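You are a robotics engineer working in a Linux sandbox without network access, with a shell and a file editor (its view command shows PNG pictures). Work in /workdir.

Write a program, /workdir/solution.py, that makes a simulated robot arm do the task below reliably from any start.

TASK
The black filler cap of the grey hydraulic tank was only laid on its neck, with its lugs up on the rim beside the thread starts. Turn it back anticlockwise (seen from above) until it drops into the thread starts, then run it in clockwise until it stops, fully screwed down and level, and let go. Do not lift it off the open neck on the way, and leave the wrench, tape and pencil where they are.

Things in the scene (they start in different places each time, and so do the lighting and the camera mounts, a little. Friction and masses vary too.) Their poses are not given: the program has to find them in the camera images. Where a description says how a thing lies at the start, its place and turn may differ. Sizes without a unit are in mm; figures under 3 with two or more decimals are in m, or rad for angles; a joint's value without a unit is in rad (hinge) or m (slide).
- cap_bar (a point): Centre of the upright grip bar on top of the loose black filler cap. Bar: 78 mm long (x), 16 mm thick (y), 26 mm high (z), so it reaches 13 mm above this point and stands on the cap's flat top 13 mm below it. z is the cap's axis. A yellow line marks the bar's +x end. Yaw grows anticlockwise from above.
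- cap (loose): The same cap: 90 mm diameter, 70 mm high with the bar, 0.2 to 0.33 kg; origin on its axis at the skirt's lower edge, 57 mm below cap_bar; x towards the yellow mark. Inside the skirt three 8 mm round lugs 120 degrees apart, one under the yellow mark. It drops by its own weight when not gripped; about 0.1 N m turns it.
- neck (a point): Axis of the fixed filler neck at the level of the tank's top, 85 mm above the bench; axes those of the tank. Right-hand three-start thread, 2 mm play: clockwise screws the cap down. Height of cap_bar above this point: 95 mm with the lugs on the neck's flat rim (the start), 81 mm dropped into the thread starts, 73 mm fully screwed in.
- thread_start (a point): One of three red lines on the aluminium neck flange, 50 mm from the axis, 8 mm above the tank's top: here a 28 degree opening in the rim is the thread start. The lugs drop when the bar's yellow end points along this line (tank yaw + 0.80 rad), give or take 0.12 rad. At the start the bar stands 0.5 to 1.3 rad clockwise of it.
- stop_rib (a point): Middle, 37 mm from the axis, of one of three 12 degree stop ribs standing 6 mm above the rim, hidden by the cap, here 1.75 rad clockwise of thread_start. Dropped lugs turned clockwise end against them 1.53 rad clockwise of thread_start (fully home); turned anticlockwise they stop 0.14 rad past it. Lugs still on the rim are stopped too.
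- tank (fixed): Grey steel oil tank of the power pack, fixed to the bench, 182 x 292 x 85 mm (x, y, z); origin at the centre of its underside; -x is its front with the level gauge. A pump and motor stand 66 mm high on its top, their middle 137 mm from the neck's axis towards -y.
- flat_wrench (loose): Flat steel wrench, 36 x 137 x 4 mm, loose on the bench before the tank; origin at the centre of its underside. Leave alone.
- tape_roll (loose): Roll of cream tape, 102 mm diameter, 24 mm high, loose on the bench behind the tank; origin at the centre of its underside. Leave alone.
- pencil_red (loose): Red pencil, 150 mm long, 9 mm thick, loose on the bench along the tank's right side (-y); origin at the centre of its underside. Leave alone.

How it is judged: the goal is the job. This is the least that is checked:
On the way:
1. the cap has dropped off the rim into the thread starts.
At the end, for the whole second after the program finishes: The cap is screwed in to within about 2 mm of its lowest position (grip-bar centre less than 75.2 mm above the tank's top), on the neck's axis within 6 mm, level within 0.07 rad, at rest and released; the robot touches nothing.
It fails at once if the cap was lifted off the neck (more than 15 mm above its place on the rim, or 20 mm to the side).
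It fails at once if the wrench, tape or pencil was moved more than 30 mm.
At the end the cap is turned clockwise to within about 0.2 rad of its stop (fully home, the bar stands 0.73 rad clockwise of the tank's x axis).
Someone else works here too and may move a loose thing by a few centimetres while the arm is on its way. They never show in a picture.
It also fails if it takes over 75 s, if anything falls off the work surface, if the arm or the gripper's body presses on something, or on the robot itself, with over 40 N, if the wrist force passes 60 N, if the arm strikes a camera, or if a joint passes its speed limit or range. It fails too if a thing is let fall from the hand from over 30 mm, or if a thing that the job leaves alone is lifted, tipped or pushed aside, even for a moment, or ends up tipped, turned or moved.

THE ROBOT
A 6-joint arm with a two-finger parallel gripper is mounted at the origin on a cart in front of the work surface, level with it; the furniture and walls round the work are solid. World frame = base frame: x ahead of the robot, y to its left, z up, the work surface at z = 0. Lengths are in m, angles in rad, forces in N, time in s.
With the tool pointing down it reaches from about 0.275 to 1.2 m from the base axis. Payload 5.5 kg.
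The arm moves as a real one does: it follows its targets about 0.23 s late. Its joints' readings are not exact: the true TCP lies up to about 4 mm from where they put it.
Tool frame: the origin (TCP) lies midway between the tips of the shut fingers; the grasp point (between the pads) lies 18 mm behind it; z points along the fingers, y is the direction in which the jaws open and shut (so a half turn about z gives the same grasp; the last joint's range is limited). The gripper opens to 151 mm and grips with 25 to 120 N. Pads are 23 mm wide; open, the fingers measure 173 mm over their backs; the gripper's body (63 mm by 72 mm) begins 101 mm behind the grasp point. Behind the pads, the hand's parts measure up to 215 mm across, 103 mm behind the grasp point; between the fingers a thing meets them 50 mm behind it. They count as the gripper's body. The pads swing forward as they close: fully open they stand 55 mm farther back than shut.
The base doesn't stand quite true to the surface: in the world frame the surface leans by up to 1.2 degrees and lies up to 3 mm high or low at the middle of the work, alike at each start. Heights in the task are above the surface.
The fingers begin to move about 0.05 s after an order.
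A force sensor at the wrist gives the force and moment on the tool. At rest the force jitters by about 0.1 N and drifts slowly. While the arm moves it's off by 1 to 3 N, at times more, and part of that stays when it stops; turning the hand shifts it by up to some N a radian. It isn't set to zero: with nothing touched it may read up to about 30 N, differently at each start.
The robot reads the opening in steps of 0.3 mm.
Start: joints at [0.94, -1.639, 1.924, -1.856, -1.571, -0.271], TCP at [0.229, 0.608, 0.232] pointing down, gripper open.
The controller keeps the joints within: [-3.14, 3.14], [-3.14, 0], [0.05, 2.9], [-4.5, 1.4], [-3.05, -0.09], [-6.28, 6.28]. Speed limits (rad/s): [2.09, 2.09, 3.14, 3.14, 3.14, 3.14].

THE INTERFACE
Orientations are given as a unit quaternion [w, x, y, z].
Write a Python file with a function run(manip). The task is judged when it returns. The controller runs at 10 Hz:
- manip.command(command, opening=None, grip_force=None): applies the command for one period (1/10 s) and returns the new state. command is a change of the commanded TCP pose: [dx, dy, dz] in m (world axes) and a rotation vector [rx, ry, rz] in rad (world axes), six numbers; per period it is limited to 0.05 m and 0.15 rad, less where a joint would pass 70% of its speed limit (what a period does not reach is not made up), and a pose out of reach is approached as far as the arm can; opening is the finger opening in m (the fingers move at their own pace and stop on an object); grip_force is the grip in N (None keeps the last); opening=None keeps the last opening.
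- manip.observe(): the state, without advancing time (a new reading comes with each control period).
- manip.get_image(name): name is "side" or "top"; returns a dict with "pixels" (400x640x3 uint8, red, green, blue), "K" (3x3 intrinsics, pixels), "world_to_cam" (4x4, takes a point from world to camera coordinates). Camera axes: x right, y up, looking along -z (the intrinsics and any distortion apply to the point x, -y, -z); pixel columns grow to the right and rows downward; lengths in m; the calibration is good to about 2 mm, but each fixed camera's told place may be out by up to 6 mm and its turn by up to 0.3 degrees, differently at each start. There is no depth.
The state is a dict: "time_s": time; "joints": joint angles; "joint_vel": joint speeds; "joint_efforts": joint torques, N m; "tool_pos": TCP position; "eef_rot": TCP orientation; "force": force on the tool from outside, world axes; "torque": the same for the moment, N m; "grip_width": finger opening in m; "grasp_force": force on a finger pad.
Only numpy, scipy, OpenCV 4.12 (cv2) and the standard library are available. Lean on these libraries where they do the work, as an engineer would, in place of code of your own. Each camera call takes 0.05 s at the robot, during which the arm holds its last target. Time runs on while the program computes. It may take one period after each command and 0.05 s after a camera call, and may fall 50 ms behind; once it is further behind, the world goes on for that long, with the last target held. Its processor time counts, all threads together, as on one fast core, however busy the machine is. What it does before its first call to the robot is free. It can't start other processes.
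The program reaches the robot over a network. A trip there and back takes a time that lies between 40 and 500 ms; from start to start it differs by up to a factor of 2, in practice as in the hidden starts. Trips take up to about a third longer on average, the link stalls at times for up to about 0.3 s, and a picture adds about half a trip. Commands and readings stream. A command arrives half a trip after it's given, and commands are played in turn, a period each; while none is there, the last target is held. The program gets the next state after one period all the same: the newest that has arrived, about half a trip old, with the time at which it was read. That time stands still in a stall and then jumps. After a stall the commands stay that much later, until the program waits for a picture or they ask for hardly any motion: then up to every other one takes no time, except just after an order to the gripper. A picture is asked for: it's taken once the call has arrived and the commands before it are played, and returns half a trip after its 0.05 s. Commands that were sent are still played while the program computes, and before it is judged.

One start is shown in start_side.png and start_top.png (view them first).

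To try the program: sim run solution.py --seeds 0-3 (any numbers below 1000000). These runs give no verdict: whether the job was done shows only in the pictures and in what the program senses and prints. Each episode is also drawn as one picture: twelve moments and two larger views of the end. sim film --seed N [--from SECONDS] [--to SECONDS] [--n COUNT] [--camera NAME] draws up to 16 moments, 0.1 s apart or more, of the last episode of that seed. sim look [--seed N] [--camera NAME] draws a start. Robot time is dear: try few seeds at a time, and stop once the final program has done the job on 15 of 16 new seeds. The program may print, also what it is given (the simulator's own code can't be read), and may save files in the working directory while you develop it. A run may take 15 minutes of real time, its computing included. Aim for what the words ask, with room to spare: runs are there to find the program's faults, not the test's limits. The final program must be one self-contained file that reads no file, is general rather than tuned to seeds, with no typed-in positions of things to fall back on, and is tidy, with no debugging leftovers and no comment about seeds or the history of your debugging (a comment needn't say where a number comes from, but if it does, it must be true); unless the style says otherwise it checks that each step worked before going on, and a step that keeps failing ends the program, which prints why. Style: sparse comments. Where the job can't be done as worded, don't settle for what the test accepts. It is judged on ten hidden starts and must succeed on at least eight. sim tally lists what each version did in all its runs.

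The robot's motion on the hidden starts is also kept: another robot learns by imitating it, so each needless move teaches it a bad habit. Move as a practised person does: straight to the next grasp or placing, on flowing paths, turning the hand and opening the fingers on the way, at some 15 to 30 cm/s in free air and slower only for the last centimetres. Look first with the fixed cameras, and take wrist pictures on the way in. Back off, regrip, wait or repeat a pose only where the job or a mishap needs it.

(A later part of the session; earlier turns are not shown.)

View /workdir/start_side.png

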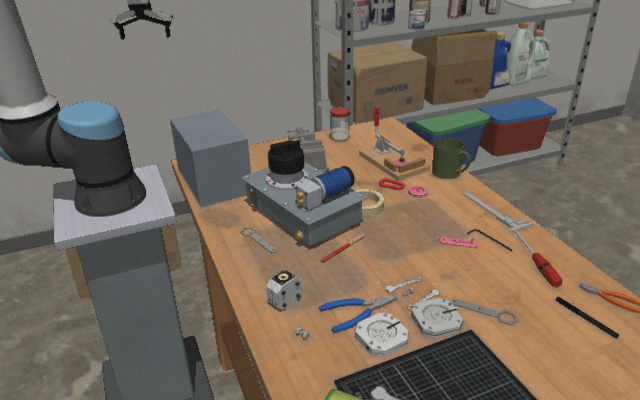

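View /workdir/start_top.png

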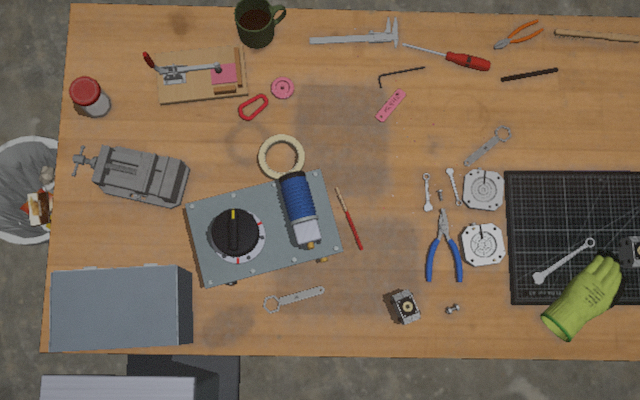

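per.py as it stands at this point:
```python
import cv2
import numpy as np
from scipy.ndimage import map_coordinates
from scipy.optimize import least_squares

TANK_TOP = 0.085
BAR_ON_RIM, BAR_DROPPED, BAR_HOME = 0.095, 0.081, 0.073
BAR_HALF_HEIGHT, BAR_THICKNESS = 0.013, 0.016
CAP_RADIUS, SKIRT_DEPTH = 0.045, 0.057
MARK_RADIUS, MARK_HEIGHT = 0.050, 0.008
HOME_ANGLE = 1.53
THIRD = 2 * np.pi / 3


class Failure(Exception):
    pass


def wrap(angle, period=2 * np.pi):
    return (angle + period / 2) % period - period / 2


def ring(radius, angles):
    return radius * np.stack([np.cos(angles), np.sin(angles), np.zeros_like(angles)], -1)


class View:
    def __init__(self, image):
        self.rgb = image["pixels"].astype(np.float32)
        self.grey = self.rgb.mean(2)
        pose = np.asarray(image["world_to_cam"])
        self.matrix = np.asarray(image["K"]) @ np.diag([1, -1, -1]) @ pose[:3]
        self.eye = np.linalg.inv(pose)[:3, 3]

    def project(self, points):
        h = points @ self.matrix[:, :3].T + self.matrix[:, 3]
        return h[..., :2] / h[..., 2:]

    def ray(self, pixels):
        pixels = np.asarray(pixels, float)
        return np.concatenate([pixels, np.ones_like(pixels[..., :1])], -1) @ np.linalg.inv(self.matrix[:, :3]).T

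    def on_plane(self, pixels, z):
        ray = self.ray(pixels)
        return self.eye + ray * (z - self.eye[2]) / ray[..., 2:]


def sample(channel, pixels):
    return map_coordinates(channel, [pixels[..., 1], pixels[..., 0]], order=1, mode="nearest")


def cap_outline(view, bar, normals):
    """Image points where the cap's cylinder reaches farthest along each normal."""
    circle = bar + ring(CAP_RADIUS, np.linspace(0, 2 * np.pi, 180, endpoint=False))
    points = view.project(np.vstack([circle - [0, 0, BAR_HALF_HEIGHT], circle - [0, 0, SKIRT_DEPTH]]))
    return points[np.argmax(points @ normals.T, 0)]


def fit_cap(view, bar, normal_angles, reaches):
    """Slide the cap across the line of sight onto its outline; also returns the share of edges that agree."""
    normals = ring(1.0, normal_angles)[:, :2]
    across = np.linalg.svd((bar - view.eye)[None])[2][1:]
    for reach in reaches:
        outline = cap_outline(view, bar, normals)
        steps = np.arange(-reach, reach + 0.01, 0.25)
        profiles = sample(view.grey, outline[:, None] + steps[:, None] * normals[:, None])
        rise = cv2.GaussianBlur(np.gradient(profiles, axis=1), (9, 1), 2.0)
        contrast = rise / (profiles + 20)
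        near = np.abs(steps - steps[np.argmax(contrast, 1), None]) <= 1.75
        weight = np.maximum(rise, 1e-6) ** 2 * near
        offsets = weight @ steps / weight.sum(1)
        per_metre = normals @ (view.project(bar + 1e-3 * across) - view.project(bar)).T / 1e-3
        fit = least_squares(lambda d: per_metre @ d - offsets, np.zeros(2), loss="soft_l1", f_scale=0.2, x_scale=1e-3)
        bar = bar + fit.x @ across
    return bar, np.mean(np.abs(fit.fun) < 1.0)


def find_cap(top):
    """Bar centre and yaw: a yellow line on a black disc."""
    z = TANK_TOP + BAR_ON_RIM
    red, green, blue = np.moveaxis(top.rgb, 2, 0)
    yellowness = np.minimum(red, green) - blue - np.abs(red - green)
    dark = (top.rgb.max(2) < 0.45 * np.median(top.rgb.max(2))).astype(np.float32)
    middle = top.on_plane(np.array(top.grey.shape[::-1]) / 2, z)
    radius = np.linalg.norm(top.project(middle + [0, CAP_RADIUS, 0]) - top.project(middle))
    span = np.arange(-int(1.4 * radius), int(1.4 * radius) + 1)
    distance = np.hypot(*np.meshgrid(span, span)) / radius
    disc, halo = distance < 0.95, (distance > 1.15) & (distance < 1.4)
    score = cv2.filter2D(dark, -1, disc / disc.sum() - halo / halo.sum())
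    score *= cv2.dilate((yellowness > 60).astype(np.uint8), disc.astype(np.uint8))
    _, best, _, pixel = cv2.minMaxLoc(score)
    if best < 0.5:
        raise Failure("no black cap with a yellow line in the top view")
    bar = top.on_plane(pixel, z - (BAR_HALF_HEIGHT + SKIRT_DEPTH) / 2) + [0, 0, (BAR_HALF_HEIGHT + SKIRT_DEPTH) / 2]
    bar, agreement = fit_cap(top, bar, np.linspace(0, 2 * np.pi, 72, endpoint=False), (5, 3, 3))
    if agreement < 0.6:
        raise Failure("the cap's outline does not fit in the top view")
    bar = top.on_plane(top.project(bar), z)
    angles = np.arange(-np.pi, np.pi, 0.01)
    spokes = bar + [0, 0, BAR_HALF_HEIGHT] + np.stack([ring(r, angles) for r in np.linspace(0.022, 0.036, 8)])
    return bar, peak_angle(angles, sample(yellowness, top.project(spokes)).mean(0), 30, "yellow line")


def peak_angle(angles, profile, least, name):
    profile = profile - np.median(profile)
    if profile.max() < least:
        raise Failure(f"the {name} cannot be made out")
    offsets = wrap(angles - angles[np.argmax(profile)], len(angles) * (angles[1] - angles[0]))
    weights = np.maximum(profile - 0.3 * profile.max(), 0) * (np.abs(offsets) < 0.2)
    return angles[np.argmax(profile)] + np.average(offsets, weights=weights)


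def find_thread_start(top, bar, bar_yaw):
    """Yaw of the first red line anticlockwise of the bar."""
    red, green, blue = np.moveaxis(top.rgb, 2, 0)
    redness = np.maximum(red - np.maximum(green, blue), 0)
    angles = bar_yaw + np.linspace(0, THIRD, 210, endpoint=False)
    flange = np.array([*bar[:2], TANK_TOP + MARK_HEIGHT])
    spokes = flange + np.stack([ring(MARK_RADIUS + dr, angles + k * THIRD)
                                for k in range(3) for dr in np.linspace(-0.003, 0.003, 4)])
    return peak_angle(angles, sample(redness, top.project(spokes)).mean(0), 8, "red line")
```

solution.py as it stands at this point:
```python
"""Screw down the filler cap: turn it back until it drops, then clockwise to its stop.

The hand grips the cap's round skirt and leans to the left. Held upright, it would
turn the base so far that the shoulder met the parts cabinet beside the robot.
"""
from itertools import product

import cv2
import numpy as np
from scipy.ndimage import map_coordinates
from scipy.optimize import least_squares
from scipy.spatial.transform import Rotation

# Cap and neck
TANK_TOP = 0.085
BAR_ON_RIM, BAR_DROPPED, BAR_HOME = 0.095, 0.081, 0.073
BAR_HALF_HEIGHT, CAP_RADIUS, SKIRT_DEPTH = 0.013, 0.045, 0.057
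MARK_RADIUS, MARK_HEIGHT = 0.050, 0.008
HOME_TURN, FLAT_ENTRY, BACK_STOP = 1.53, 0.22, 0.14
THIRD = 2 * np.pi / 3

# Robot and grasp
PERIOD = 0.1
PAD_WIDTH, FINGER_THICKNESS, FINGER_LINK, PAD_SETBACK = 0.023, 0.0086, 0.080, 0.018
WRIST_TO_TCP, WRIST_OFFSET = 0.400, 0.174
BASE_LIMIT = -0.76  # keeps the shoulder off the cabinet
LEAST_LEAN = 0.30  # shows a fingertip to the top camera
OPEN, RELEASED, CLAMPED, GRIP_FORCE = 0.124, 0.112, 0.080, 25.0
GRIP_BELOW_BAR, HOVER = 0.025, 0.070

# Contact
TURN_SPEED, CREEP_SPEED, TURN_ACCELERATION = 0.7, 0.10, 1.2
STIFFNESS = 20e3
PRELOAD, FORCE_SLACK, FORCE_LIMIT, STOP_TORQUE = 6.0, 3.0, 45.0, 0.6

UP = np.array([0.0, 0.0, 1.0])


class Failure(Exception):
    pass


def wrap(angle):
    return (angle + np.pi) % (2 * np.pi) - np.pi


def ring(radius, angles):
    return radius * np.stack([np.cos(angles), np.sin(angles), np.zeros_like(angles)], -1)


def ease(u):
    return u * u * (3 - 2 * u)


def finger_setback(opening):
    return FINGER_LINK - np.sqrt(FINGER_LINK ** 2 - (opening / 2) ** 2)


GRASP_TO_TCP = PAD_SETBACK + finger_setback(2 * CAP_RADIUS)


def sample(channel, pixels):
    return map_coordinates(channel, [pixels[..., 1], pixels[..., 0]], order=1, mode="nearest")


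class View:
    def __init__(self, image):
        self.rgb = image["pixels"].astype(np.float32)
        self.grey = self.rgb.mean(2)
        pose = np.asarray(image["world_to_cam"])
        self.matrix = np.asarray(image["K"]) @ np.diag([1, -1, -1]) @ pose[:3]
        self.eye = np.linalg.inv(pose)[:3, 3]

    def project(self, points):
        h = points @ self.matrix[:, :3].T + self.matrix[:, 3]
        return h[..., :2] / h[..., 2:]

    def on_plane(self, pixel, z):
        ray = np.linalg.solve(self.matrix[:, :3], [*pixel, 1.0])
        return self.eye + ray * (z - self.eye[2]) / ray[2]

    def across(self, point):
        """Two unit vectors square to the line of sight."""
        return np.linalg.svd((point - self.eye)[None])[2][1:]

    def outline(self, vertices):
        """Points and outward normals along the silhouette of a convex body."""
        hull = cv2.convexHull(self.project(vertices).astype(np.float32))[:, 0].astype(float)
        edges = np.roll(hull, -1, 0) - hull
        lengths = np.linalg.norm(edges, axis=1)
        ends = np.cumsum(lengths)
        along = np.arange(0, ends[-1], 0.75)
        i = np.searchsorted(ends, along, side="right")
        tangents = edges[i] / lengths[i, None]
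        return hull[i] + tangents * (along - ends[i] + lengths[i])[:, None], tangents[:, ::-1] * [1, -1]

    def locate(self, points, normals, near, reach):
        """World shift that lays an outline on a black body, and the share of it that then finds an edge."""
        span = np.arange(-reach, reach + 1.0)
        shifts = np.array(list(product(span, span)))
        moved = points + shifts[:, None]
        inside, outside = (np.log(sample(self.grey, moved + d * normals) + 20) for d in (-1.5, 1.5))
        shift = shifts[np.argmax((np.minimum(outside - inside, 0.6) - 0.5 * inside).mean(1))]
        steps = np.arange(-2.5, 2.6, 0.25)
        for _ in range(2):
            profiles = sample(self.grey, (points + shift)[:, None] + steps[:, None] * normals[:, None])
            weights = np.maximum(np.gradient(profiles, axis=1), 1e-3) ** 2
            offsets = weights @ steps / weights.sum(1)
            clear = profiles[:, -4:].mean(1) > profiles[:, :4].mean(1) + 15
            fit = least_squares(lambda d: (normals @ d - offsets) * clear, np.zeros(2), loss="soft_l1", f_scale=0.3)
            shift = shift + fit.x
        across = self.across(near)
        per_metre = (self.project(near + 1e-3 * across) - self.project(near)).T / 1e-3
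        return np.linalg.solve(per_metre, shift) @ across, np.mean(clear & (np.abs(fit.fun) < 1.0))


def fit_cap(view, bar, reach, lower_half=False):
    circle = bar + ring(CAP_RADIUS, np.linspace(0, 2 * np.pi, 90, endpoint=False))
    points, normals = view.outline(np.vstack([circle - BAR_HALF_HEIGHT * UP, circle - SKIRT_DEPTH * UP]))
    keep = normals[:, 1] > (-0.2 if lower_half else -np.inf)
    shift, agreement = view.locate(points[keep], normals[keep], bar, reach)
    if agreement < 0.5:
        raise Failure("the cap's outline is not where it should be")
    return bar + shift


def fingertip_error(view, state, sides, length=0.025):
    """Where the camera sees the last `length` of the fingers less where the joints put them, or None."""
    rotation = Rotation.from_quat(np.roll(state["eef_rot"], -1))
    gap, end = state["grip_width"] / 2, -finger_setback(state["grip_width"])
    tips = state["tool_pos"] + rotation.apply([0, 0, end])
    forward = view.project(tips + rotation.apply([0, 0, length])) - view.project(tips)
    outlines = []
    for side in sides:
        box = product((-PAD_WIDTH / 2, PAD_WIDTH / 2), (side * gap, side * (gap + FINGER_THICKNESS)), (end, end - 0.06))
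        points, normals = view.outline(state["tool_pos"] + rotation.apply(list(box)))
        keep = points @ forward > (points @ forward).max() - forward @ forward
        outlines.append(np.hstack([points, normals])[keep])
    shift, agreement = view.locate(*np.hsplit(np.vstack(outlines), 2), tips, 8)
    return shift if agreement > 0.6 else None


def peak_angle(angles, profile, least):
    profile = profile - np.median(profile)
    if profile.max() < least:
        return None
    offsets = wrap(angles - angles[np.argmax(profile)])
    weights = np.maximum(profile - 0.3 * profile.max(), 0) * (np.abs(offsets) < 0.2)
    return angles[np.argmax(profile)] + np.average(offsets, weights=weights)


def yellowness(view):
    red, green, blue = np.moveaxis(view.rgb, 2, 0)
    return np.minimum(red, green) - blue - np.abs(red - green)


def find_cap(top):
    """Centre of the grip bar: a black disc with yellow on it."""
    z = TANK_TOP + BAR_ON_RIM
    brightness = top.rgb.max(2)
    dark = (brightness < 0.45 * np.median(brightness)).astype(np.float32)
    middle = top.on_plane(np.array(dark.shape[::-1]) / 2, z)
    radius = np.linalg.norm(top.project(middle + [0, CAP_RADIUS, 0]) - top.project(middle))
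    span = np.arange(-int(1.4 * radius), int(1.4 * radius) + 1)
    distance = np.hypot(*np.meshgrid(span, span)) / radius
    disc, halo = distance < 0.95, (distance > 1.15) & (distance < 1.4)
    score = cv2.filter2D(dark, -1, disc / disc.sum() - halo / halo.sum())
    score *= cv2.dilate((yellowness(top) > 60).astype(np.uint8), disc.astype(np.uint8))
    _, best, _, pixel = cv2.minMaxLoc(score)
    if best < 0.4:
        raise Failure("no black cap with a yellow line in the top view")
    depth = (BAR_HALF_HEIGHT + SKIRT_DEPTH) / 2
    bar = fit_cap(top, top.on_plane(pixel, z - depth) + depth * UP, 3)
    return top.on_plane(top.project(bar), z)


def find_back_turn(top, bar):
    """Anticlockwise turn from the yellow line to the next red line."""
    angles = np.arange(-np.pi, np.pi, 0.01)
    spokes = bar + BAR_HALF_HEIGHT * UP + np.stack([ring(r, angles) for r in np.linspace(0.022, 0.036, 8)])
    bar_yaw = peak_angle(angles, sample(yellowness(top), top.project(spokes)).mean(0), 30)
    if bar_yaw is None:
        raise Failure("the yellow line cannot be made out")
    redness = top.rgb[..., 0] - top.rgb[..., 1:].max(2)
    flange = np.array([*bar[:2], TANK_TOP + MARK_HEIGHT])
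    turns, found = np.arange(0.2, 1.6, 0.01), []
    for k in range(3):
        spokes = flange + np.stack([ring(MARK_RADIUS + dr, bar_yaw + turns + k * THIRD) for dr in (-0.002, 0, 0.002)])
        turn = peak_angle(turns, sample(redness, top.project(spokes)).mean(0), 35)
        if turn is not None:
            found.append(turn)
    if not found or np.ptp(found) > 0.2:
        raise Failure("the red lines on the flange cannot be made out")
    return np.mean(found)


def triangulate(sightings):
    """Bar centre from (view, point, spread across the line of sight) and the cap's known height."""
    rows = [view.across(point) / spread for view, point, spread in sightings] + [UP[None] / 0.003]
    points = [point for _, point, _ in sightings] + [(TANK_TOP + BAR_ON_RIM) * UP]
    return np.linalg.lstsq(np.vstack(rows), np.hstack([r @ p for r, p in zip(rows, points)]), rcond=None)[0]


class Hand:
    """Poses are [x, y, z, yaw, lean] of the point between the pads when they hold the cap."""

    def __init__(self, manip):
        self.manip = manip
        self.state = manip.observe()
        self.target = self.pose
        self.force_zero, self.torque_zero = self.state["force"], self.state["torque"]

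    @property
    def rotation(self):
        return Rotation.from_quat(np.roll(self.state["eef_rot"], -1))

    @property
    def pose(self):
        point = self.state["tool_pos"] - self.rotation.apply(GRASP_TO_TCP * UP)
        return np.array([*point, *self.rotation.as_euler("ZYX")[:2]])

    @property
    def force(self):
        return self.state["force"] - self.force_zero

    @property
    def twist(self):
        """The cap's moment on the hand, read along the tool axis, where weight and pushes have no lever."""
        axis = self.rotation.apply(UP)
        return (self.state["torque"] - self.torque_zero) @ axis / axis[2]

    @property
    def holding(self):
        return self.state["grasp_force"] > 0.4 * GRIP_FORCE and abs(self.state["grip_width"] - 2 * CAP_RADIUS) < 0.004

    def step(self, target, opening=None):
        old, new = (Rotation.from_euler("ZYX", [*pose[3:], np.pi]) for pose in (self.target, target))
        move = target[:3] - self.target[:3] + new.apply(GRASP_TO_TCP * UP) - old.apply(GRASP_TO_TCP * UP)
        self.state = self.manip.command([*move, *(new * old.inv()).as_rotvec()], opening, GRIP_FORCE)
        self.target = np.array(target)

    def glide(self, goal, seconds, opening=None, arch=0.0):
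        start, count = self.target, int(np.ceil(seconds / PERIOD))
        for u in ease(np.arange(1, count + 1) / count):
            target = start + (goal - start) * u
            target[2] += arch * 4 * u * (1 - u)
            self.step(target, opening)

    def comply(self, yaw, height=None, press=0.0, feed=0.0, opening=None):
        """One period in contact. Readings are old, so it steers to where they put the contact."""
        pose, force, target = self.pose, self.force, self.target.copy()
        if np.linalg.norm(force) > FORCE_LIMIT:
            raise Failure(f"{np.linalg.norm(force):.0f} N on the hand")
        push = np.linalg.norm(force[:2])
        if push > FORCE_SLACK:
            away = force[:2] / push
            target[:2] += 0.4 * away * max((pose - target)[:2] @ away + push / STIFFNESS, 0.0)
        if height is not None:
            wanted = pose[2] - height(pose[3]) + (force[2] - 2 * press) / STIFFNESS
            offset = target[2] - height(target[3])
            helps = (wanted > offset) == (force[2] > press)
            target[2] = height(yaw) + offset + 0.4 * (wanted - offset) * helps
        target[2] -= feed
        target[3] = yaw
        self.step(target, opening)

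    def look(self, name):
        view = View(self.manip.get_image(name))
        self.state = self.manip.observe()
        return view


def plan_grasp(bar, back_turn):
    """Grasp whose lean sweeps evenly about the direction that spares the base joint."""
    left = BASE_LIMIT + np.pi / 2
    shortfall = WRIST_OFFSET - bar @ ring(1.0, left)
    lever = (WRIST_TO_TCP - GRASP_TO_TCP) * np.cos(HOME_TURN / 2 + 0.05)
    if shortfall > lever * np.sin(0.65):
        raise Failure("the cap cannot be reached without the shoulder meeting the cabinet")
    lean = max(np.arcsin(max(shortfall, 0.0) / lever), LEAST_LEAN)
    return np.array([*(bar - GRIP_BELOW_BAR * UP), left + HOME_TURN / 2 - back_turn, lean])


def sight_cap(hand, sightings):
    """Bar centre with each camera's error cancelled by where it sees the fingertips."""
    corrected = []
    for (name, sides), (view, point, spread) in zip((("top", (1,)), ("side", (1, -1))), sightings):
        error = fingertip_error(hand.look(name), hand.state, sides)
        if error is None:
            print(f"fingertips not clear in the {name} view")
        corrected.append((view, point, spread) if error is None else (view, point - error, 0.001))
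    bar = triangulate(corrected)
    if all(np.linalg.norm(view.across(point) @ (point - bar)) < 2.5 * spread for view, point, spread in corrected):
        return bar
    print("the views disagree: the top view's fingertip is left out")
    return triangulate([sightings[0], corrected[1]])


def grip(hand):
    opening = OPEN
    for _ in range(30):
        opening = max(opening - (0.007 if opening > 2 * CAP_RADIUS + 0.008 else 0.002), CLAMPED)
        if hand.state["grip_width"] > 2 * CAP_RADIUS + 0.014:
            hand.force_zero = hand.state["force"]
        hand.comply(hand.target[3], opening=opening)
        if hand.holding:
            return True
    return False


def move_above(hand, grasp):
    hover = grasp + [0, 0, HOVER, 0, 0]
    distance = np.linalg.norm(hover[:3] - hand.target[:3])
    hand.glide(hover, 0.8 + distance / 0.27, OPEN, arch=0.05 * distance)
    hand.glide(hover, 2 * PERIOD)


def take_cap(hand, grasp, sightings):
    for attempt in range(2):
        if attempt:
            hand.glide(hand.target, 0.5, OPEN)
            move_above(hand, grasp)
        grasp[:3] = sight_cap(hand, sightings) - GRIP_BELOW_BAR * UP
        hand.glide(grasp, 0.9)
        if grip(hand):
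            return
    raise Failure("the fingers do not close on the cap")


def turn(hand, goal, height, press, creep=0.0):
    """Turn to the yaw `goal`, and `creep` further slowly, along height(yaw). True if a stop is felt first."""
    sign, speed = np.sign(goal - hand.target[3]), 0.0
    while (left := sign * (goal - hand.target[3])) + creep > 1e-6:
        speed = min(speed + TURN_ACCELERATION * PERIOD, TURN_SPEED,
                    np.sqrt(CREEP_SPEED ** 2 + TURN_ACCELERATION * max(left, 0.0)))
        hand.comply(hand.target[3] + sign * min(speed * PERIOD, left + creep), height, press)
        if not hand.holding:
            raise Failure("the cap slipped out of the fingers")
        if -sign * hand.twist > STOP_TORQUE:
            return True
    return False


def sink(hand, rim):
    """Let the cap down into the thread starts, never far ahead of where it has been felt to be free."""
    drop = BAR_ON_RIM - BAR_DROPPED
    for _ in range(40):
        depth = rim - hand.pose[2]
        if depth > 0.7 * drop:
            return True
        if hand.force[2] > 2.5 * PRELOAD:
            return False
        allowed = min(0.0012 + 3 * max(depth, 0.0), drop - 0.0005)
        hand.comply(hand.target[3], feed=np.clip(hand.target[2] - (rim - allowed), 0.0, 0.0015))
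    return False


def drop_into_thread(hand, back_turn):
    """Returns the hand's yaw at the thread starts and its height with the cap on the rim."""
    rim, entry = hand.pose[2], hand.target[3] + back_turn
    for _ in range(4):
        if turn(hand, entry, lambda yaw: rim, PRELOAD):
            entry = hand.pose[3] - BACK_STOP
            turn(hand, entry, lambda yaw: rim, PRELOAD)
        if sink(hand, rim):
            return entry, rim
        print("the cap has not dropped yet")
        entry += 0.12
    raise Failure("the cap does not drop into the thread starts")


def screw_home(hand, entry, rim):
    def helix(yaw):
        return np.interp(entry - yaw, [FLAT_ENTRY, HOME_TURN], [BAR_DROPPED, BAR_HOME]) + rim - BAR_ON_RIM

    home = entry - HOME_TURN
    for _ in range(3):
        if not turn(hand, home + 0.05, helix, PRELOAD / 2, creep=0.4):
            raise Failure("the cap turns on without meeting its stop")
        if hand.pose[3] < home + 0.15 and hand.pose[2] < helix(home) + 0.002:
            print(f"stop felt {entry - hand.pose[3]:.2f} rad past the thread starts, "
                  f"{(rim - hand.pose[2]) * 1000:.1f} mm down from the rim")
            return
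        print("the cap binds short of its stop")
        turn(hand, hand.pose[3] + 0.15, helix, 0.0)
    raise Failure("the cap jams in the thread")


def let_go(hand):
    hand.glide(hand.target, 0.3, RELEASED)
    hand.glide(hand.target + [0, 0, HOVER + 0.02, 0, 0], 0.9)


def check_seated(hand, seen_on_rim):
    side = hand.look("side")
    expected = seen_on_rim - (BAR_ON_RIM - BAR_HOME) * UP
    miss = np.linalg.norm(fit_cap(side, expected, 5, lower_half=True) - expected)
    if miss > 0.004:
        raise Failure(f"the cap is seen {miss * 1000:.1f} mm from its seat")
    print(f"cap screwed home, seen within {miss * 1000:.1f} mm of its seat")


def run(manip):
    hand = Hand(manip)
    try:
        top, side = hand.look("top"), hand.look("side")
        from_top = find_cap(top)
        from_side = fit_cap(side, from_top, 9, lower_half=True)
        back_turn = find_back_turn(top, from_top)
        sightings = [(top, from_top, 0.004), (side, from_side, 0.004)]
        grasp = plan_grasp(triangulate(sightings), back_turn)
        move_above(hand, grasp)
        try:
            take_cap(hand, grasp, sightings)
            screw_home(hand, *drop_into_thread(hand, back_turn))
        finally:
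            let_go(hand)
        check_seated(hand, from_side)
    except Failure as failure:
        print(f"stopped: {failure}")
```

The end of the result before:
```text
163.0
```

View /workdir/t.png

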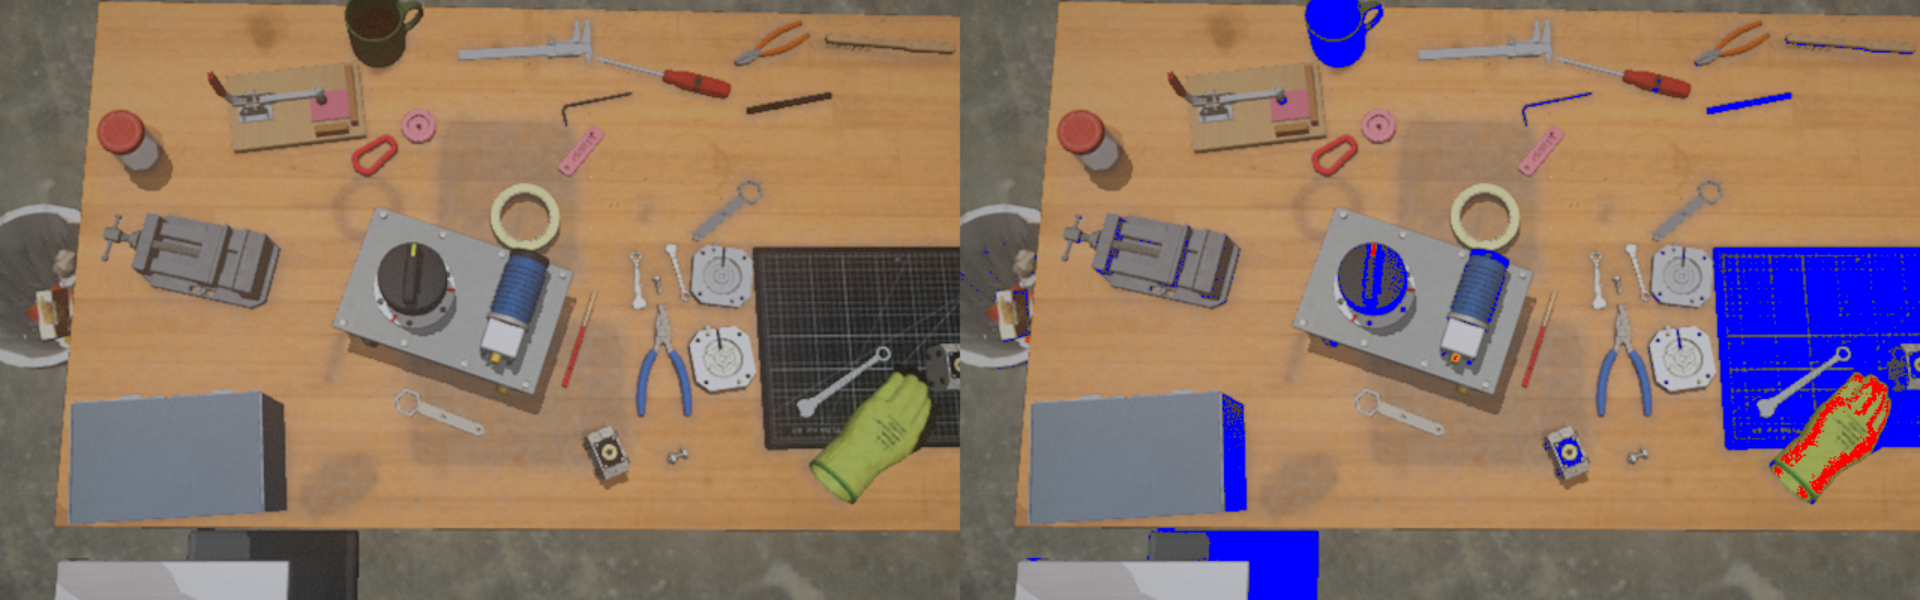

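```bash
cd /workdir; python3 - <<'E'
s=open('solution.py').read()
def rep(a,b):
    global s
    assert s.count(a)==1,a
    s=s.replace(a,b)
a=s.index("def find_cap(top):"); b=s.index("def find_back_turn")
s=s[:a]+s[b:]
rep("def triangulate(",'''def find_cap(top):
    """Bar centre and back turn, from the darkest disc that has the cap's outline and marks."""
    z, depth = TANK_TOP + BAR_ON_RIM, (BAR_HALF_HEIGHT + SKIRT_DEPTH) / 2
    middle = top.on_plane(np.array(top.grey.shape[::-1]) / 2, z)
    radius = np.linalg.norm(top.project(middle + [0, CAP_RADIUS, 0]) - top.project(middle))
    span = np.arange(-int(1.4 * radius), int(1.4 * radius) + 1)
    distance = np.hypot(*np.meshgrid(span, span)) / radius
    disc, halo = distance < 0.95, (distance > 1.15) & (distance < 1.4)
    score = cv2.filter2D(np.log(top.rgb.max(2) + 20), -1, halo / halo.sum() - disc / disc.sum())
    reasons = []
    for _ in range(6):
        pixel = cv2.minMaxLoc(score)[3]
        try:
            bar = fit_cap(top, top.on_plane(pixel, z - depth) + depth * UP, 4)
            bar = top.on_plane(top.project(bar), z)
            return bar, find_back_turn(top, bar)
        except Failure as failure:
            reasons.append(str(failure))
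            cv2.circle(score, pixel, int(1.5 * radius), 0.0, -1)
    raise Failure(f"no cap in the top view ({'; '.join(dict.fromkeys(reasons))})")


def triangulate(''')
rep("        from_top = find_cap(top)\n","        from_top, back_turn = find_cap(top)\n")
rep("        back_turn = find_back_turn(top, from_top)\n","")
rep("np.gradient(profiles, axis=1), 1e-3) ** 2","np.gradient(np.log(profiles + 40), axis=1), 1e-4) ** 2")
open('solution.py','w').write(s)
E
sed -i 's/bt=find_cap(\([A-Za-z0-9\[]*\]\?\))/bt=find_cap(\1)[0]/' v9.py v10.py v11.py
python3 v9.py 10; python3 v10.py | grep gap | cut -c1-45
cat > v13.py <<'E'
import pickle,glob,time
from solution import *
import solution as S
rng=np.random.default_rng(0); n=[0]; fc=S.fit_cap
def c(*a,**k): n[0]+=1; return fc(*a,**k)
S.fit_cap=c
for f in sorted(glob.glob('data/p_*')):
    d=pickle.load(open(f,'rb')); out=[]
    for g,o in ((1,0),(.55,0),(1.35,0),(.75,45)):
        m=lambda i:View({**i,'pixels':(i['pixels']*g+o+rng.normal(0,2*(g!=1),i['pixels'].shape)).clip(0,255)})
        t,s=m(d['top']),m(d['side']); n[0]=0
        try: b,k=find_cap(t); bs=fc(s,b,9,True); out.append('%.1f %.1f %.3f z%.1f n%d'%(*b[:2]*1e3,k,bs[2]*1e3,n[0]))
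        except Failure as e: out.append(str(e)[:90])
    print(' | '.join(out))
E
python3 v13.py
```

```text
data/r_1799222964077837471.pkl [0.99 1.   1.   1.   1.  ] [ 0.2 -0.1 -0.1]
data/r_1799223036008059970.pkl [0.99 1.   1.   1.   0.97] [-0.6  0.2 -0.1]
data/r_1799223037307752199.pkl [1.   1.   1.   1.   0.99] [-0.5  0.1 -0.3]
data/r_1799223037810301219.pkl [0.98 1.   1.   0.97 1.  ] [ 0.2 -0.3 -0.5]
data/r_1799223037877467537.pkl [1.   0.98 0.96 1.   0.97] [-0.1  0.1  0. ]
data/r_1799223144088312784.pkl [1.   0.98 0.88 1.   0.97] [-0.1  0.1  0.2]
data/r_1799223183473002735.pkl [0.98 1.   1.   0.97 0.98] [-0.4 -0.1 -0.4]
data/r_1799223226901391127.pkl [0.96 0.98 1.   1.   1.  ] [-0.6  0.3  0.1]
data/r_1799223265402380695.pkl [0.99 1.   1.   1.   1.  ] [ 0.2 -0.2 -0.1]
data/r_1799223426369714398.pkl [0.99 1.   1.   1.   1.  ] [-0.4 -0.3 -0.7]
gap err/side 0.10 top-side horiz 0.09 h.y -0.
gap err/side 0.66 top-side horiz -0.44 h.y -0
gap err/side -0.02 top-side horiz -0.51 h.y -
gap err/side -0.06 top-side horiz -0.35 h.y -
gap err/side -0.05 top-side horiz 0.64 h.y -0
gap err/side 0.00 top-side horiz 0.77 h.y -0.
gap err/side 0.63 top-side horiz -1.47 h.y -0
gap err/side -0.33 top-side horiz -0.52 h.y -
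gap err/side 0.16 top-side horiz -0.19 h.y -0
gap err/side 0.35 top-side horiz -0.09 h.y -0
494.3 -330.5 1.140 z179.6 n1 | 494.1 -330.5 1.140 z179.4 n1 | no cap in the top view (the red lines on the flange cannot be made out; the cap's outline  | 494.1 -330.5 1.138 z179.4 n1
603.5 -269.2 1.241 z184.8 n1 | 603.5 -269.2 1.242 z184.6 n1 | 603.6 -269.2 1.242 z184.8 n1 | 603.5 -269.2 1.239 z184.5 n1
500.1 -343.0 0.699 z178.5 n1 | 500.0 -343.0 0.697 z178.3 n1 | 500.1 -343.1 0.698 z178.6 n1 | 500.1 -343.0 0.700 z178.2 n1
493.3 -268.2 0.995 z175.7 n1 | 493.2 -268.2 0.995 z175.5 n1 | 493.3 -268.2 0.996 z175.8 n1 | 493.2 -268.2 0.996 z175.5 n1
546.0 -297.0 1.131 z179.1 n1 | 546.0 -297.1 1.131 z179.0 n1 | 546.0 -297.0 1.132 z179.1 n1 | 546.0 -297.1 1.130 z178.9 n1
463.8 -314.4 1.267 z184.1 n1 | 463.8 -314.4 1.265 z183.9 n1 | 463.7 -314.5 1.261 z184.2 n1 | 463.8 -314.4 1.267 z183.8 n1
519.8 -341.9 0.568 z179.3 n2 | 519.8 -342.0 0.569 z179.1 n2 | 519.8 -342.0 0.567 z179.4 n2 | 519.8 -341.9 0.569 z179.0 n2
470.1 -231.8 0.980 z187.6 n1 | 470.1 -231.9 0.977 z187.5 n1 | 470.1 -231.8 0.981 z187.7 n1 | 470.2 -231.9 0.979 z187.3 n1
540.3 -304.9 0.653 z187.7 n1 | 540.3 -304.9 0.654 z187.5 n1 | 540.3 -304.9 0.653 z187.7 n1 | 540.3 -305.0 0.653 z187.4 n1
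462.7 -290.2 0.872 z185.3 n1 | 462.7 -290.2 0.870 z185.2 n1 | 462.7 -290.2 0.872 z185.3 n1 | 462.8 -290.0 0.879 z185.1 n1
580.0 -326.7 0.942 z178.3 n1 | 579.9 -326.8 0.941 z178.1 n1 | 580.0 -326.7 0.943 z178.4 n1 | 579.8 -326.8 0.941 z178.0 n1
506.6 -306.0 1.208 z182.0 n1 | 506.6 -306.0 1.207 z181.8 n1 | no cap in the top view (the red lines on the flange cannot be made out; the cap's outline  | 506.6 -306.1 1.208 z181.7 n1
479.3 -360.1 0.619 z182.6 n1 | 479.3 -360.1 0.619 z182.5 n1 | 479.3 -360.1 0.618 z182.7 n1 | 479.3 -360.1 0.616 z182.4 n1
543.6 -251.1 1.075 z182.1 n1 | 543.6 -251.0 1.080 z181.8 n1 | 543.6 -251.1 1.074 z182.2 n1 | 543.6 -251.0 1.076 z181.7 n1
472.7 -303.1 1.069 z180.2 n1 | 472.7 -303.1 1.066 z179.9 n1 | 472.7 -303.1 1.068 z180.3 n1 | 472.7 -303.1 1.070 z179.7 n1
492.7 -315.0 0.542 z185.5 n1 | 492.7 -314.9 0.543 z185.3 n1 | 492.8 -315.0 0.541 z185.6 n1 | 492.7 -314.9 0.545 z185.2 n1
561.8 -307.2 0.719 z188.3 n1 | 561.8 -307.3 0.718 z188.2 n1 | 561.8 -307.2 0.721 z188.3 n1 | 561.8 -307.3 0.717 z188.1 n1
496.2 -365.5 0.870 z182.8 n1 | 496.2 -365.5 0.873 z182.7 n1 | 496.2 -365.5 0.868 z182.9 n1 | 496.2 -365.4 0.872 z182.6 n1
472.5 -358.3 0.937 z191.4 n1 | 472.5 -358.3 0.935 z191.3 n1 | 472.5 -358.3 0.937 z191.4 n1 | 472.6 -358.3 0.936 z191.2 n1
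421.7 -261.9 0.823 z176.3 n1 | 421.7 -261.6 0.833 z176.3 n1 | 421.6 -261.9 0.822 z176.4 n1 | 421.7 -261.8 0.826 z176.1 n1
427.2 -327.2 0.840 z188.1 n2 | 427.1 -327.2 0.842 z188.1 n2 | 427.2 -327.2 0.845 z188.2 n2 | 427.1 -327.2 0.844 z188.0 n2
494.9 -340.0 1.220 z175.3 n1 | 494.9 -340.0 1.219 z175.2 n1 | 494.9 -340.1 1.220 z175.4 n1 | 495.0 -340.0 1.224 z175.1 n1
443.8 -334.4 1.294 z189.1 n2 | 443.8 -334.4 1.293 z189.1 n2 | 443.8 -334.4 1.294 z189.1 n2 | 443.8 -334.4 1.293 z188.9 n2
446.5 -350.6 0.938 z171.5 n1 | 446.5 -350.6 0.937 z171.4 n1 | 446.5 -350.6 0.937 z171.6 n1 | 446.5 -350.6 0.937 z171.4 n1
528.8 -272.7 0.717 z174.4 n1 | 528.7 -272.8 0.717 z174.2 n1 | 528.8 -272.7 0.717 z174.5 n1 | 528.6 -272.8 0.715 z174.2 n1
443.9 -337.3 1.190 z185.7 n1 | 443.9 -337.3 1.191 z185.5 n1 | 443.9 -337.3 1.189 z185.8 n1 | 443.9 -337.3 1.192 z185.4 n1
448.2 -356.0 1.166 z175.7 n3 | 448.2 -355.9 1.155 z175.6 n3 | 448.2 -356.0 1.166 z175.8 n3 | 448.2 -355.9 1.166 z175.6 n3
```

```bash
cd /workdir; python3 - <<'E'
s=open('solution.py').read()
def rep(a,b):
    global s
    assert s.count(a)==1,a
    s=s.replace(a,b)
a=s.index("    redness = top.rgb"); b=s.index("def find_cap")
s=s[:a]+'''    red, green, blue = np.moveaxis(top.rgb, 2, 0)
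    redness = red - green - np.abs(green - blue)
    flange = np.array([*bar[:2], TANK_TOP + MARK_HEIGHT])
    turns = np.arange(0.2, 1.6, 0.01)
    spokes = flange + np.stack([ring(MARK_RADIUS + dr, bar_yaw + turns + k * THIRD)
                                for k in range(3) for dr in (-0.002, 0, 0.002)])
    back_turn = peak_angle(turns, np.maximum(sample(redness, top.project(spokes)), 0).mean(0), 12)
    if back_turn is None:
        raise Failure("the red lines on the flange cannot be made out")
    return back_turn


'''+s[b:]
rep("np.sin(0.65)","np.sin(MOST_LEAN)")
rep("to the top camera\n","to the top camera\nMOST_LEAN = 0.70\n")
open('solution.py','w').write(s)
E
python3 v13.py | awk -F'|' '{for(i=1;i<=4;i++){split($i,a," "); printf "%s %s  ",a[3],a[5]}; print ""}' | paste - - 
cat solution.py tail.py > dbg.py; sed 's/^LEAST_LEAN = 0.30/LEAST_LEAN = 0.70/' dbg.py > fA.py; sim run dbg.py --seeds 100,219; sim run fA.py --seeds 213; python3 v9.py 3
```

View /workdir/t.png

```text
1.140 n1  1.139 n1  1.140 n1  1.139 n1  	1.241 n1  1.241 n1  1.242 n1  1.238 n1  
0.699 n1  0.698 n1  0.699 n1  0.700 n1  	0.998 n1  0.998 n1  0.998 n1  0.998 n1  
1.132 n1  1.133 n1  1.133 n1  1.132 n1  	1.267 n1  1.266 n1  1.261 n1  1.267 n1  
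0.570 n2  0.569 n2  0.568 n2  0.571 n2  	0.981 n1  0.978 n1  0.982 n1  0.980 n1  
0.654 n1  0.655 n1  0.654 n1  0.655 n1  	0.872 n1  0.870 n1  0.872 n1  0.879 n1  
0.942 n1  0.942 n1  0.942 n1  0.941 n1  	1.208 n1  1.207 n1  1.210 n1  1.207 n1  
0.619 n1  0.619 n1  0.618 n1  0.617 n1  	1.075 n1  1.080 n1  1.074 n1  1.077 n1  
1.068 n1  1.066 n1  1.068 n1  1.070 n1  	0.540 n1  0.540 n1  0.541 n1  0.545 n1  
0.722 n1  0.720 n1  0.723 n1  0.720 n1  	0.870 n1  0.873 n1  0.869 n1  0.872 n1  
0.937 n1  0.935 n1  0.937 n1  0.936 n1  	0.822 n1  0.831 n1  0.822 n1  0.825 n1  
0.843 n2  0.846 n2  0.847 n2  0.847 n2  	1.223 n1  1.220 n1  1.223 n1  1.226 n1  
1.294 n2  1.295 n2  1.295 n2  1.295 n2  	0.937 n1  0.936 n1  0.936 n1  0.937 n1  
0.716 n1  0.716 n1  0.716 n1  0.714 n1  	1.190 n1  1.190 n1  1.188 n1  1.191 n1  
1.166 n3  1.167 n3  1.167 n3  1.163 n3  	
seed 100: ran (17.27 s)
  peaks (forces smoothed over 0.04 s; joint_speed as a share of its limit): {'wrist_N': 14.56, 'joint_speed': 0.34}
  printed:
    bar [ 517.8 -341.4  179.9] [array([-0.6,  1.9]), array([ 1.7, -1.2])]
    tip err [-1.0 -6.8 -0.7]
    tip err [-2.6 -1.5 -5.1]
    bar [ 520.5 -335.1  181.8] [array([-0.1,  0.1]), array([0.2, 0.2])]
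    stop felt 1.52 rad past the thread starts, 21.8 mm down from the rim
    cap screwed home, seen within 0.8 mm of its seat
    data/r_1799223527495885189.pkl lean 0.30 q1min -0.736 back 0.571 home 1.522 dz 21.8 Fxy 9.8 Fz -3.1..8.8 twist_end 0.98 shift [-1.2  1.0]
seed 219: ran (18.47 s, 0.05 s of it while the program computed)
  peaks (forces smoothed over 0.04 s; joint_speed as a share of its limit): {'wrist_N': 13.63, 'joint_speed': 0.35}
  printed:
    bar [ 450.8 -358.2  178.5] [array([ 2.4, -2.3]), array([-3.8, -1.7])]
    tip err [-1.0  6.6  0.1]
    tip err [ 2.9 -3.2 -4.0]
    bar [ 448.7 -362.4  182.5] [array([-0.2,  0.2]), array([0.4, 0.2])]
    stop felt 1.54 rad past the thread starts, 21.7 mm down from the rim
    cap screwed home, seen within 0.1 mm of its seat
    data/r_1799223531096702144.pkl lean 0.51 q1min -0.767 back 1.166 home 1.542 dz 21.7 Fxy 8.6 Fz -2.8..12.6 twist_end 0.75 shift [-0.3  1.7]
seed 100 drawn, picture: /workdir/pics/film_47_100.png
seed 219 drawn, picture: /workdir/pics/film_47_219.png
2 run
seed 213: ran (18.78 s)
  peaks (forces smoothed over 0.04 s; joint_speed as a share of its limit): {'wrist_N': 15.68, 'joint_speed': 0.31}
  printed:
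    bar [ 494.4 -341.4  178.5] [array([1.4, 0.8]), array([-1.0, -3.2])]
    tip err [0.7 3.5 0.4]
    tip err [-2.2 -1.3 -4.0]
    bar [ 494.5 -343.7  180.7] [array([ 0.1, -0.4]), array([-0.4,  0.3])]
    stop felt 1.52 rad past the thread starts, 21.8 mm down from the rim
    cap screwed home, seen within 1.2 mm of its seat
    data/r_1799223572906947789.pkl lean 0.70 q1min -0.655 back 1.223 home 1.517 dz 21.9 Fxy 9.5 Fz -3.2..14.4 twist_end 0.87 shift [ 0.3 -0.1]
seed 213 drawn, picture: /workdir/pics/film_48_213.png
1 run
data/r_1799223527495885189.pkl [0.98 0.96 1.   1.   1.  ] [-0.8  0.2 -0.3]
data/r_1799223531096702144.pkl [0.98 0.98 1.   0.98 1.  ] [-0.1  0.1  0.1]
data/r_1799223572906947789.pkl [1.   0.97 1.   1.   1.  ] [-0.9 -0.1 -0.8]
```

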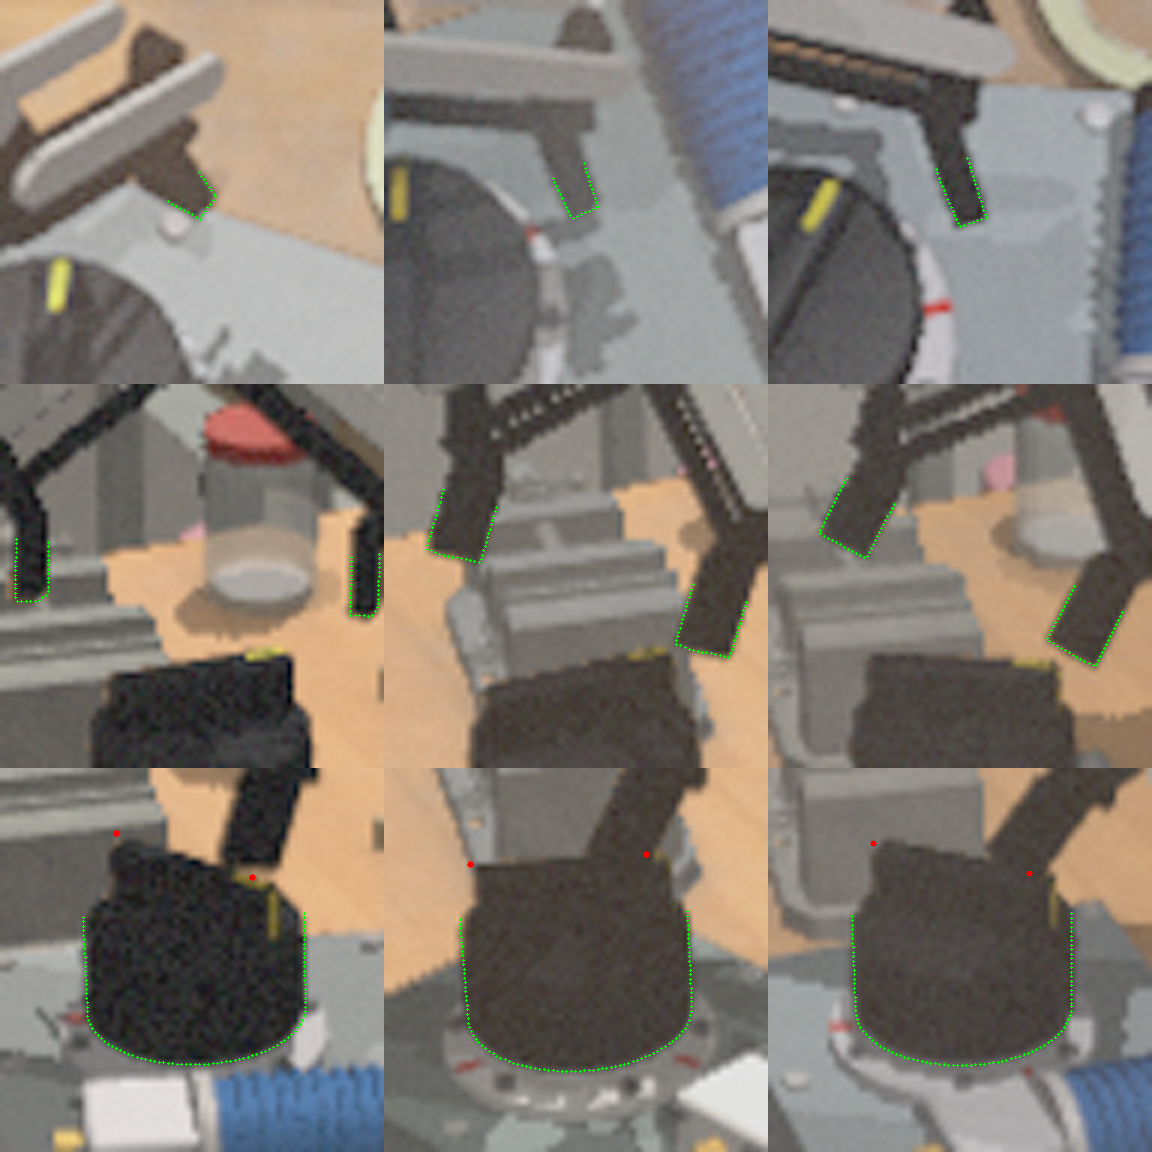

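```bash
cd /workdir; sed -i 's/Held upright, it would$/Held upright, it could/' solution.py; sim run solution.py --seeds 300-307 | grep -v drawn
```

```text
seed 300: ran (16.87 s)
  peaks (forces smoothed over 0.04 s; joint_speed as a share of its limit): {'wrist_N': 12.15, 'joint_speed': 0.35}
  printed:
    stop felt 1.52 rad past the thread starts, 21.9 mm down from the rim
    cap screwed home, seen within 0.5 mm of its seat
seed 301: ran (18.12 s)
  peaks (forces smoothed over 0.04 s; joint_speed as a share of its limit): {'wrist_N': 17.9, 'joint_speed': 0.36}
  printed:
    stop felt 1.51 rad past the thread starts, 21.9 mm down from the rim
    cap screwed home, seen within 0.5 mm of its seat
seed 302: ran (18.05 s)
  peaks (forces smoothed over 0.04 s; joint_speed as a share of its limit): {'wrist_N': 22.71, 'joint_speed': 0.35}
  printed:
    stop felt 1.53 rad past the thread starts, 21.5 mm down from the rim
    cap screwed home, seen within 0.5 mm of its seat
seed 303: ran (17.6 s)
  peaks (forces smoothed over 0.04 s; joint_speed as a share of its limit): {'wrist_N': 14.54, 'joint_speed': 0.35}
  printed:
    stop felt 1.51 rad past the thread starts, 21.7 mm down from the rim
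    cap screwed home, seen within 1.1 mm of its seat
seed 304: ran (19.02 s)
  peaks (forces smoothed over 0.04 s; joint_speed as a share of its limit): {'wrist_N': 15.76, 'joint_speed': 0.36}
  printed:
    stop felt 1.53 rad past the thread starts, 21.8 mm down from the rim
    cap screwed home, seen within 0.8 mm of its seat
seed 305: ran (18.1 s)
  peaks (forces smoothed over 0.04 s; joint_speed as a share of its limit): {'wrist_N': 14.12, 'joint_speed': 0.32}
  printed:
    stop felt 1.54 rad past the thread starts, 21.8 mm down from the rim
    cap screwed home, seen within 0.8 mm of its seat
seed 306: ran (18.0 s)
  peaks (forces smoothed over 0.04 s; joint_speed as a share of its limit): {'wrist_N': 15.25, 'joint_speed': 0.36}
  printed:
    stop felt 1.53 rad past the thread starts, 21.8 mm down from the rim
    cap screwed home, seen within 0.9 mm of its seat
seed 307: ran (17.01 s)
  peaks (forces smoothed over 0.04 s; joint_speed as a share of its limit): {'wrist_N': 12.12, 'joint_speed': 0.36}
  printed:
    stop felt 1.55 rad past the thread starts, 21.7 mm down from the rim
    cap screwed home, seen within 0.1 mm of its seat
8 run
```

```bash
cd /workdir; sim run solution.py --seeds 308-315 | grep -v drawn; sim tally; cp $(ls -t pics/film_*_302.png | head -1) t.png
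```

View /workdir/t.png

```text
seed 308: ran (16.88 s)
  peaks (forces smoothed over 0.04 s; joint_speed as a share of its limit): {'wrist_N': 14.86, 'joint_speed': 0.33}
  printed:
    stop felt 1.54 rad past the thread starts, 21.8 mm down from the rim
    cap screwed home, seen within 0.6 mm of its seat
seed 309: ran (18.34 s)
  peaks (forces smoothed over 0.04 s; joint_speed as a share of its limit): {'wrist_N': 17.01, 'joint_speed': 0.34}
  printed:
    stop felt 1.53 rad past the thread starts, 21.8 mm down from the rim
    cap screwed home, seen within 0.3 mm of its seat
seed 310: ran (18.17 s)
  peaks (forces smoothed over 0.04 s; joint_speed as a share of its limit): {'wrist_N': 23.84, 'joint_speed': 0.34}
  printed:
    stop felt 1.55 rad past the thread starts, 21.5 mm down from the rim
    cap screwed home, seen within 0.8 mm of its seat
seed 311: ran (17.97 s)
  peaks (forces smoothed over 0.04 s; joint_speed as a share of its limit): {'wrist_N': 4.85, 'joint_speed': 0.33}
  printed:
    stop felt 1.55 rad past the thread starts, 22.0 mm down from the rim
    cap screwed home, seen within 0.5 mm of its seat
seed 312: ran (17.49 s)
  peaks (forces smoothed over 0.04 s; joint_speed as a share of its limit): {'wrist_N': 23.2, 'joint_speed': 0.35}
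  printed:
    stop felt 1.50 rad past the thread starts, 21.9 mm down from the rim
    cap screwed home, seen within 0.4 mm of its seat
seed 313: ran (17.01 s)
  peaks (forces smoothed over 0.04 s; joint_speed as a share of its limit): {'wrist_N': 17.45, 'joint_speed': 0.36}
  printed:
    stop felt 1.50 rad past the thread starts, 21.6 mm down from the rim
    cap screwed home, seen within 0.2 mm of its seat
seed 314: ran (17.32 s)
  peaks (forces smoothed over 0.04 s; joint_speed as a share of its limit): {'wrist_N': 15.36, 'joint_speed': 0.33}
  printed:
    stop felt 1.50 rad past the thread starts, 21.8 mm down from the rim
    cap screwed home, seen within 0.4 mm of its seat
seed 315: ran (18.0 s)
  peaks (forces smoothed over 0.04 s; joint_speed as a share of its limit): {'wrist_N': 10.45, 'joint_speed': 0.34}
  printed:
    stop felt 1.55 rad past the thread starts, 21.7 mm down from the rim
    cap screwed home, seen within 0.5 mm of its seat
8 run
versions 1-3: 8 runs
version 4, dbg.py: 1 runs, on seeds 1; peak wrist force 14 N, highest fall 0 mm, largest shift of a thing to be left alone 0 mm
version 5, dbg.py: 4 runs, on seeds 0,2-3,5; peak wrist force 19 N, highest fall 0 mm, largest shift of a thing to be left alone 0 mm
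version 6, dbg.py: 1 runs, on seeds 3; peak wrist force 17 N, highest fall 0 mm, largest shift of a thing to be left alone 0 mm
version 7, fA.py: 1 runs, on seeds 4; peak wrist force 19 N, highest fall 0 mm, largest shift of a thing to be left alone 0 mm
version 8, fB.py: 1 runs, on seeds 6; peak wrist force 18 N, highest fall 0 mm, largest shift of a thing to be left alone 0 mm
version 9, fC.py: 1 runs, on seeds 1; peak wrist force 15 N, highest fall 0 mm, largest shift of a thing to be left alone 0 mm
version 10, solution.py: 6 runs, on seeds 100-105; peak wrist force 20 N, highest fall 0 mm, largest shift of a thing to be left alone 0 mm
version 11, probe.py: 21 runs, on seeds 100,200-219; peak wrist force 0 N, highest fall 0 mm, largest shift of a thing to be left alone 0 mm
version 12, dbg.py: 1 runs, on seeds 101; peak wrist force 15 N, highest fall 0 mm, largest shift of a thing to be left alone 0 mm
version 13, dbg.py: 2 runs, on seeds 100,219; peak wrist force 15 N, highest fall 0 mm, largest shift of a thing to be left alone 0 mm
version 14, fA.py: 1 runs, on seeds 213; peak wrist force 16 N, highest fall 0 mm, largest shift of a thing to be left alone 0 mm
version 15, solution.py as it stands: 16 runs, on seeds 300-315; peak wrist force 24 N, highest fall 0 mm, largest shift of a thing to be left alone 0 mm
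```

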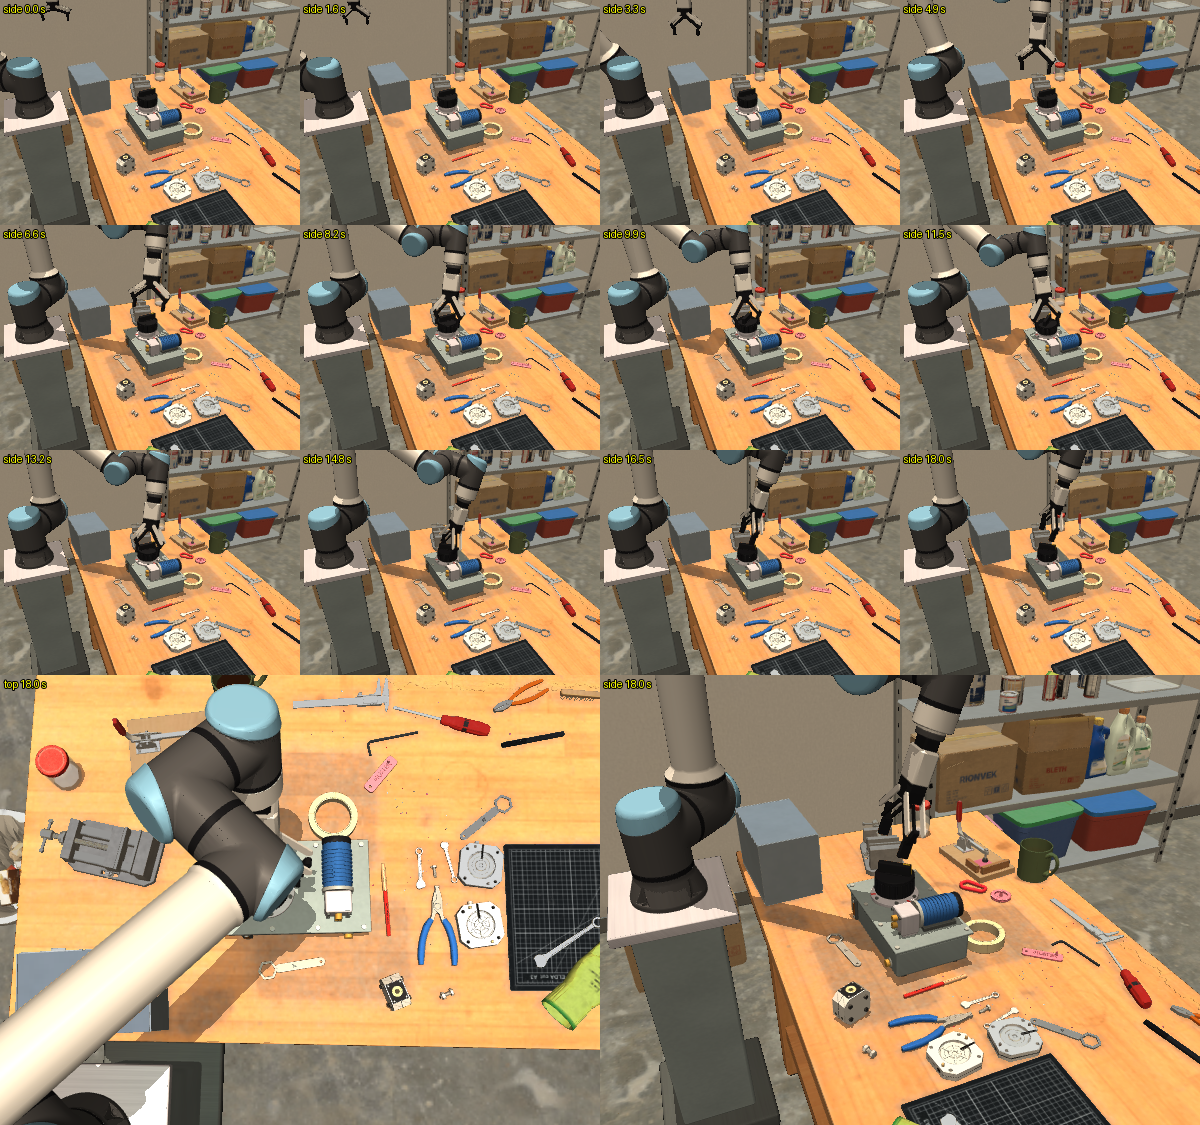

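```bash
cd /workdir; rm -rf data __pycache__ v*.py e1.py per.py probe.py dbg.py f[ABC].py tail.py show.py [ABC].txt s100.pkl t.png s.png f.png; ls; grep -n "seed\|pickle\|open(" solution.py; sim tally | tail -1
```

```text
pics
solution.py
start_side.png
start_top.png
version 15, solution.py as it stands: 16 runs, on seeds 300-315; peak wrist force 24 N, highest fall 0 mm, largest shift of a thing to be left alone 0 mm
```

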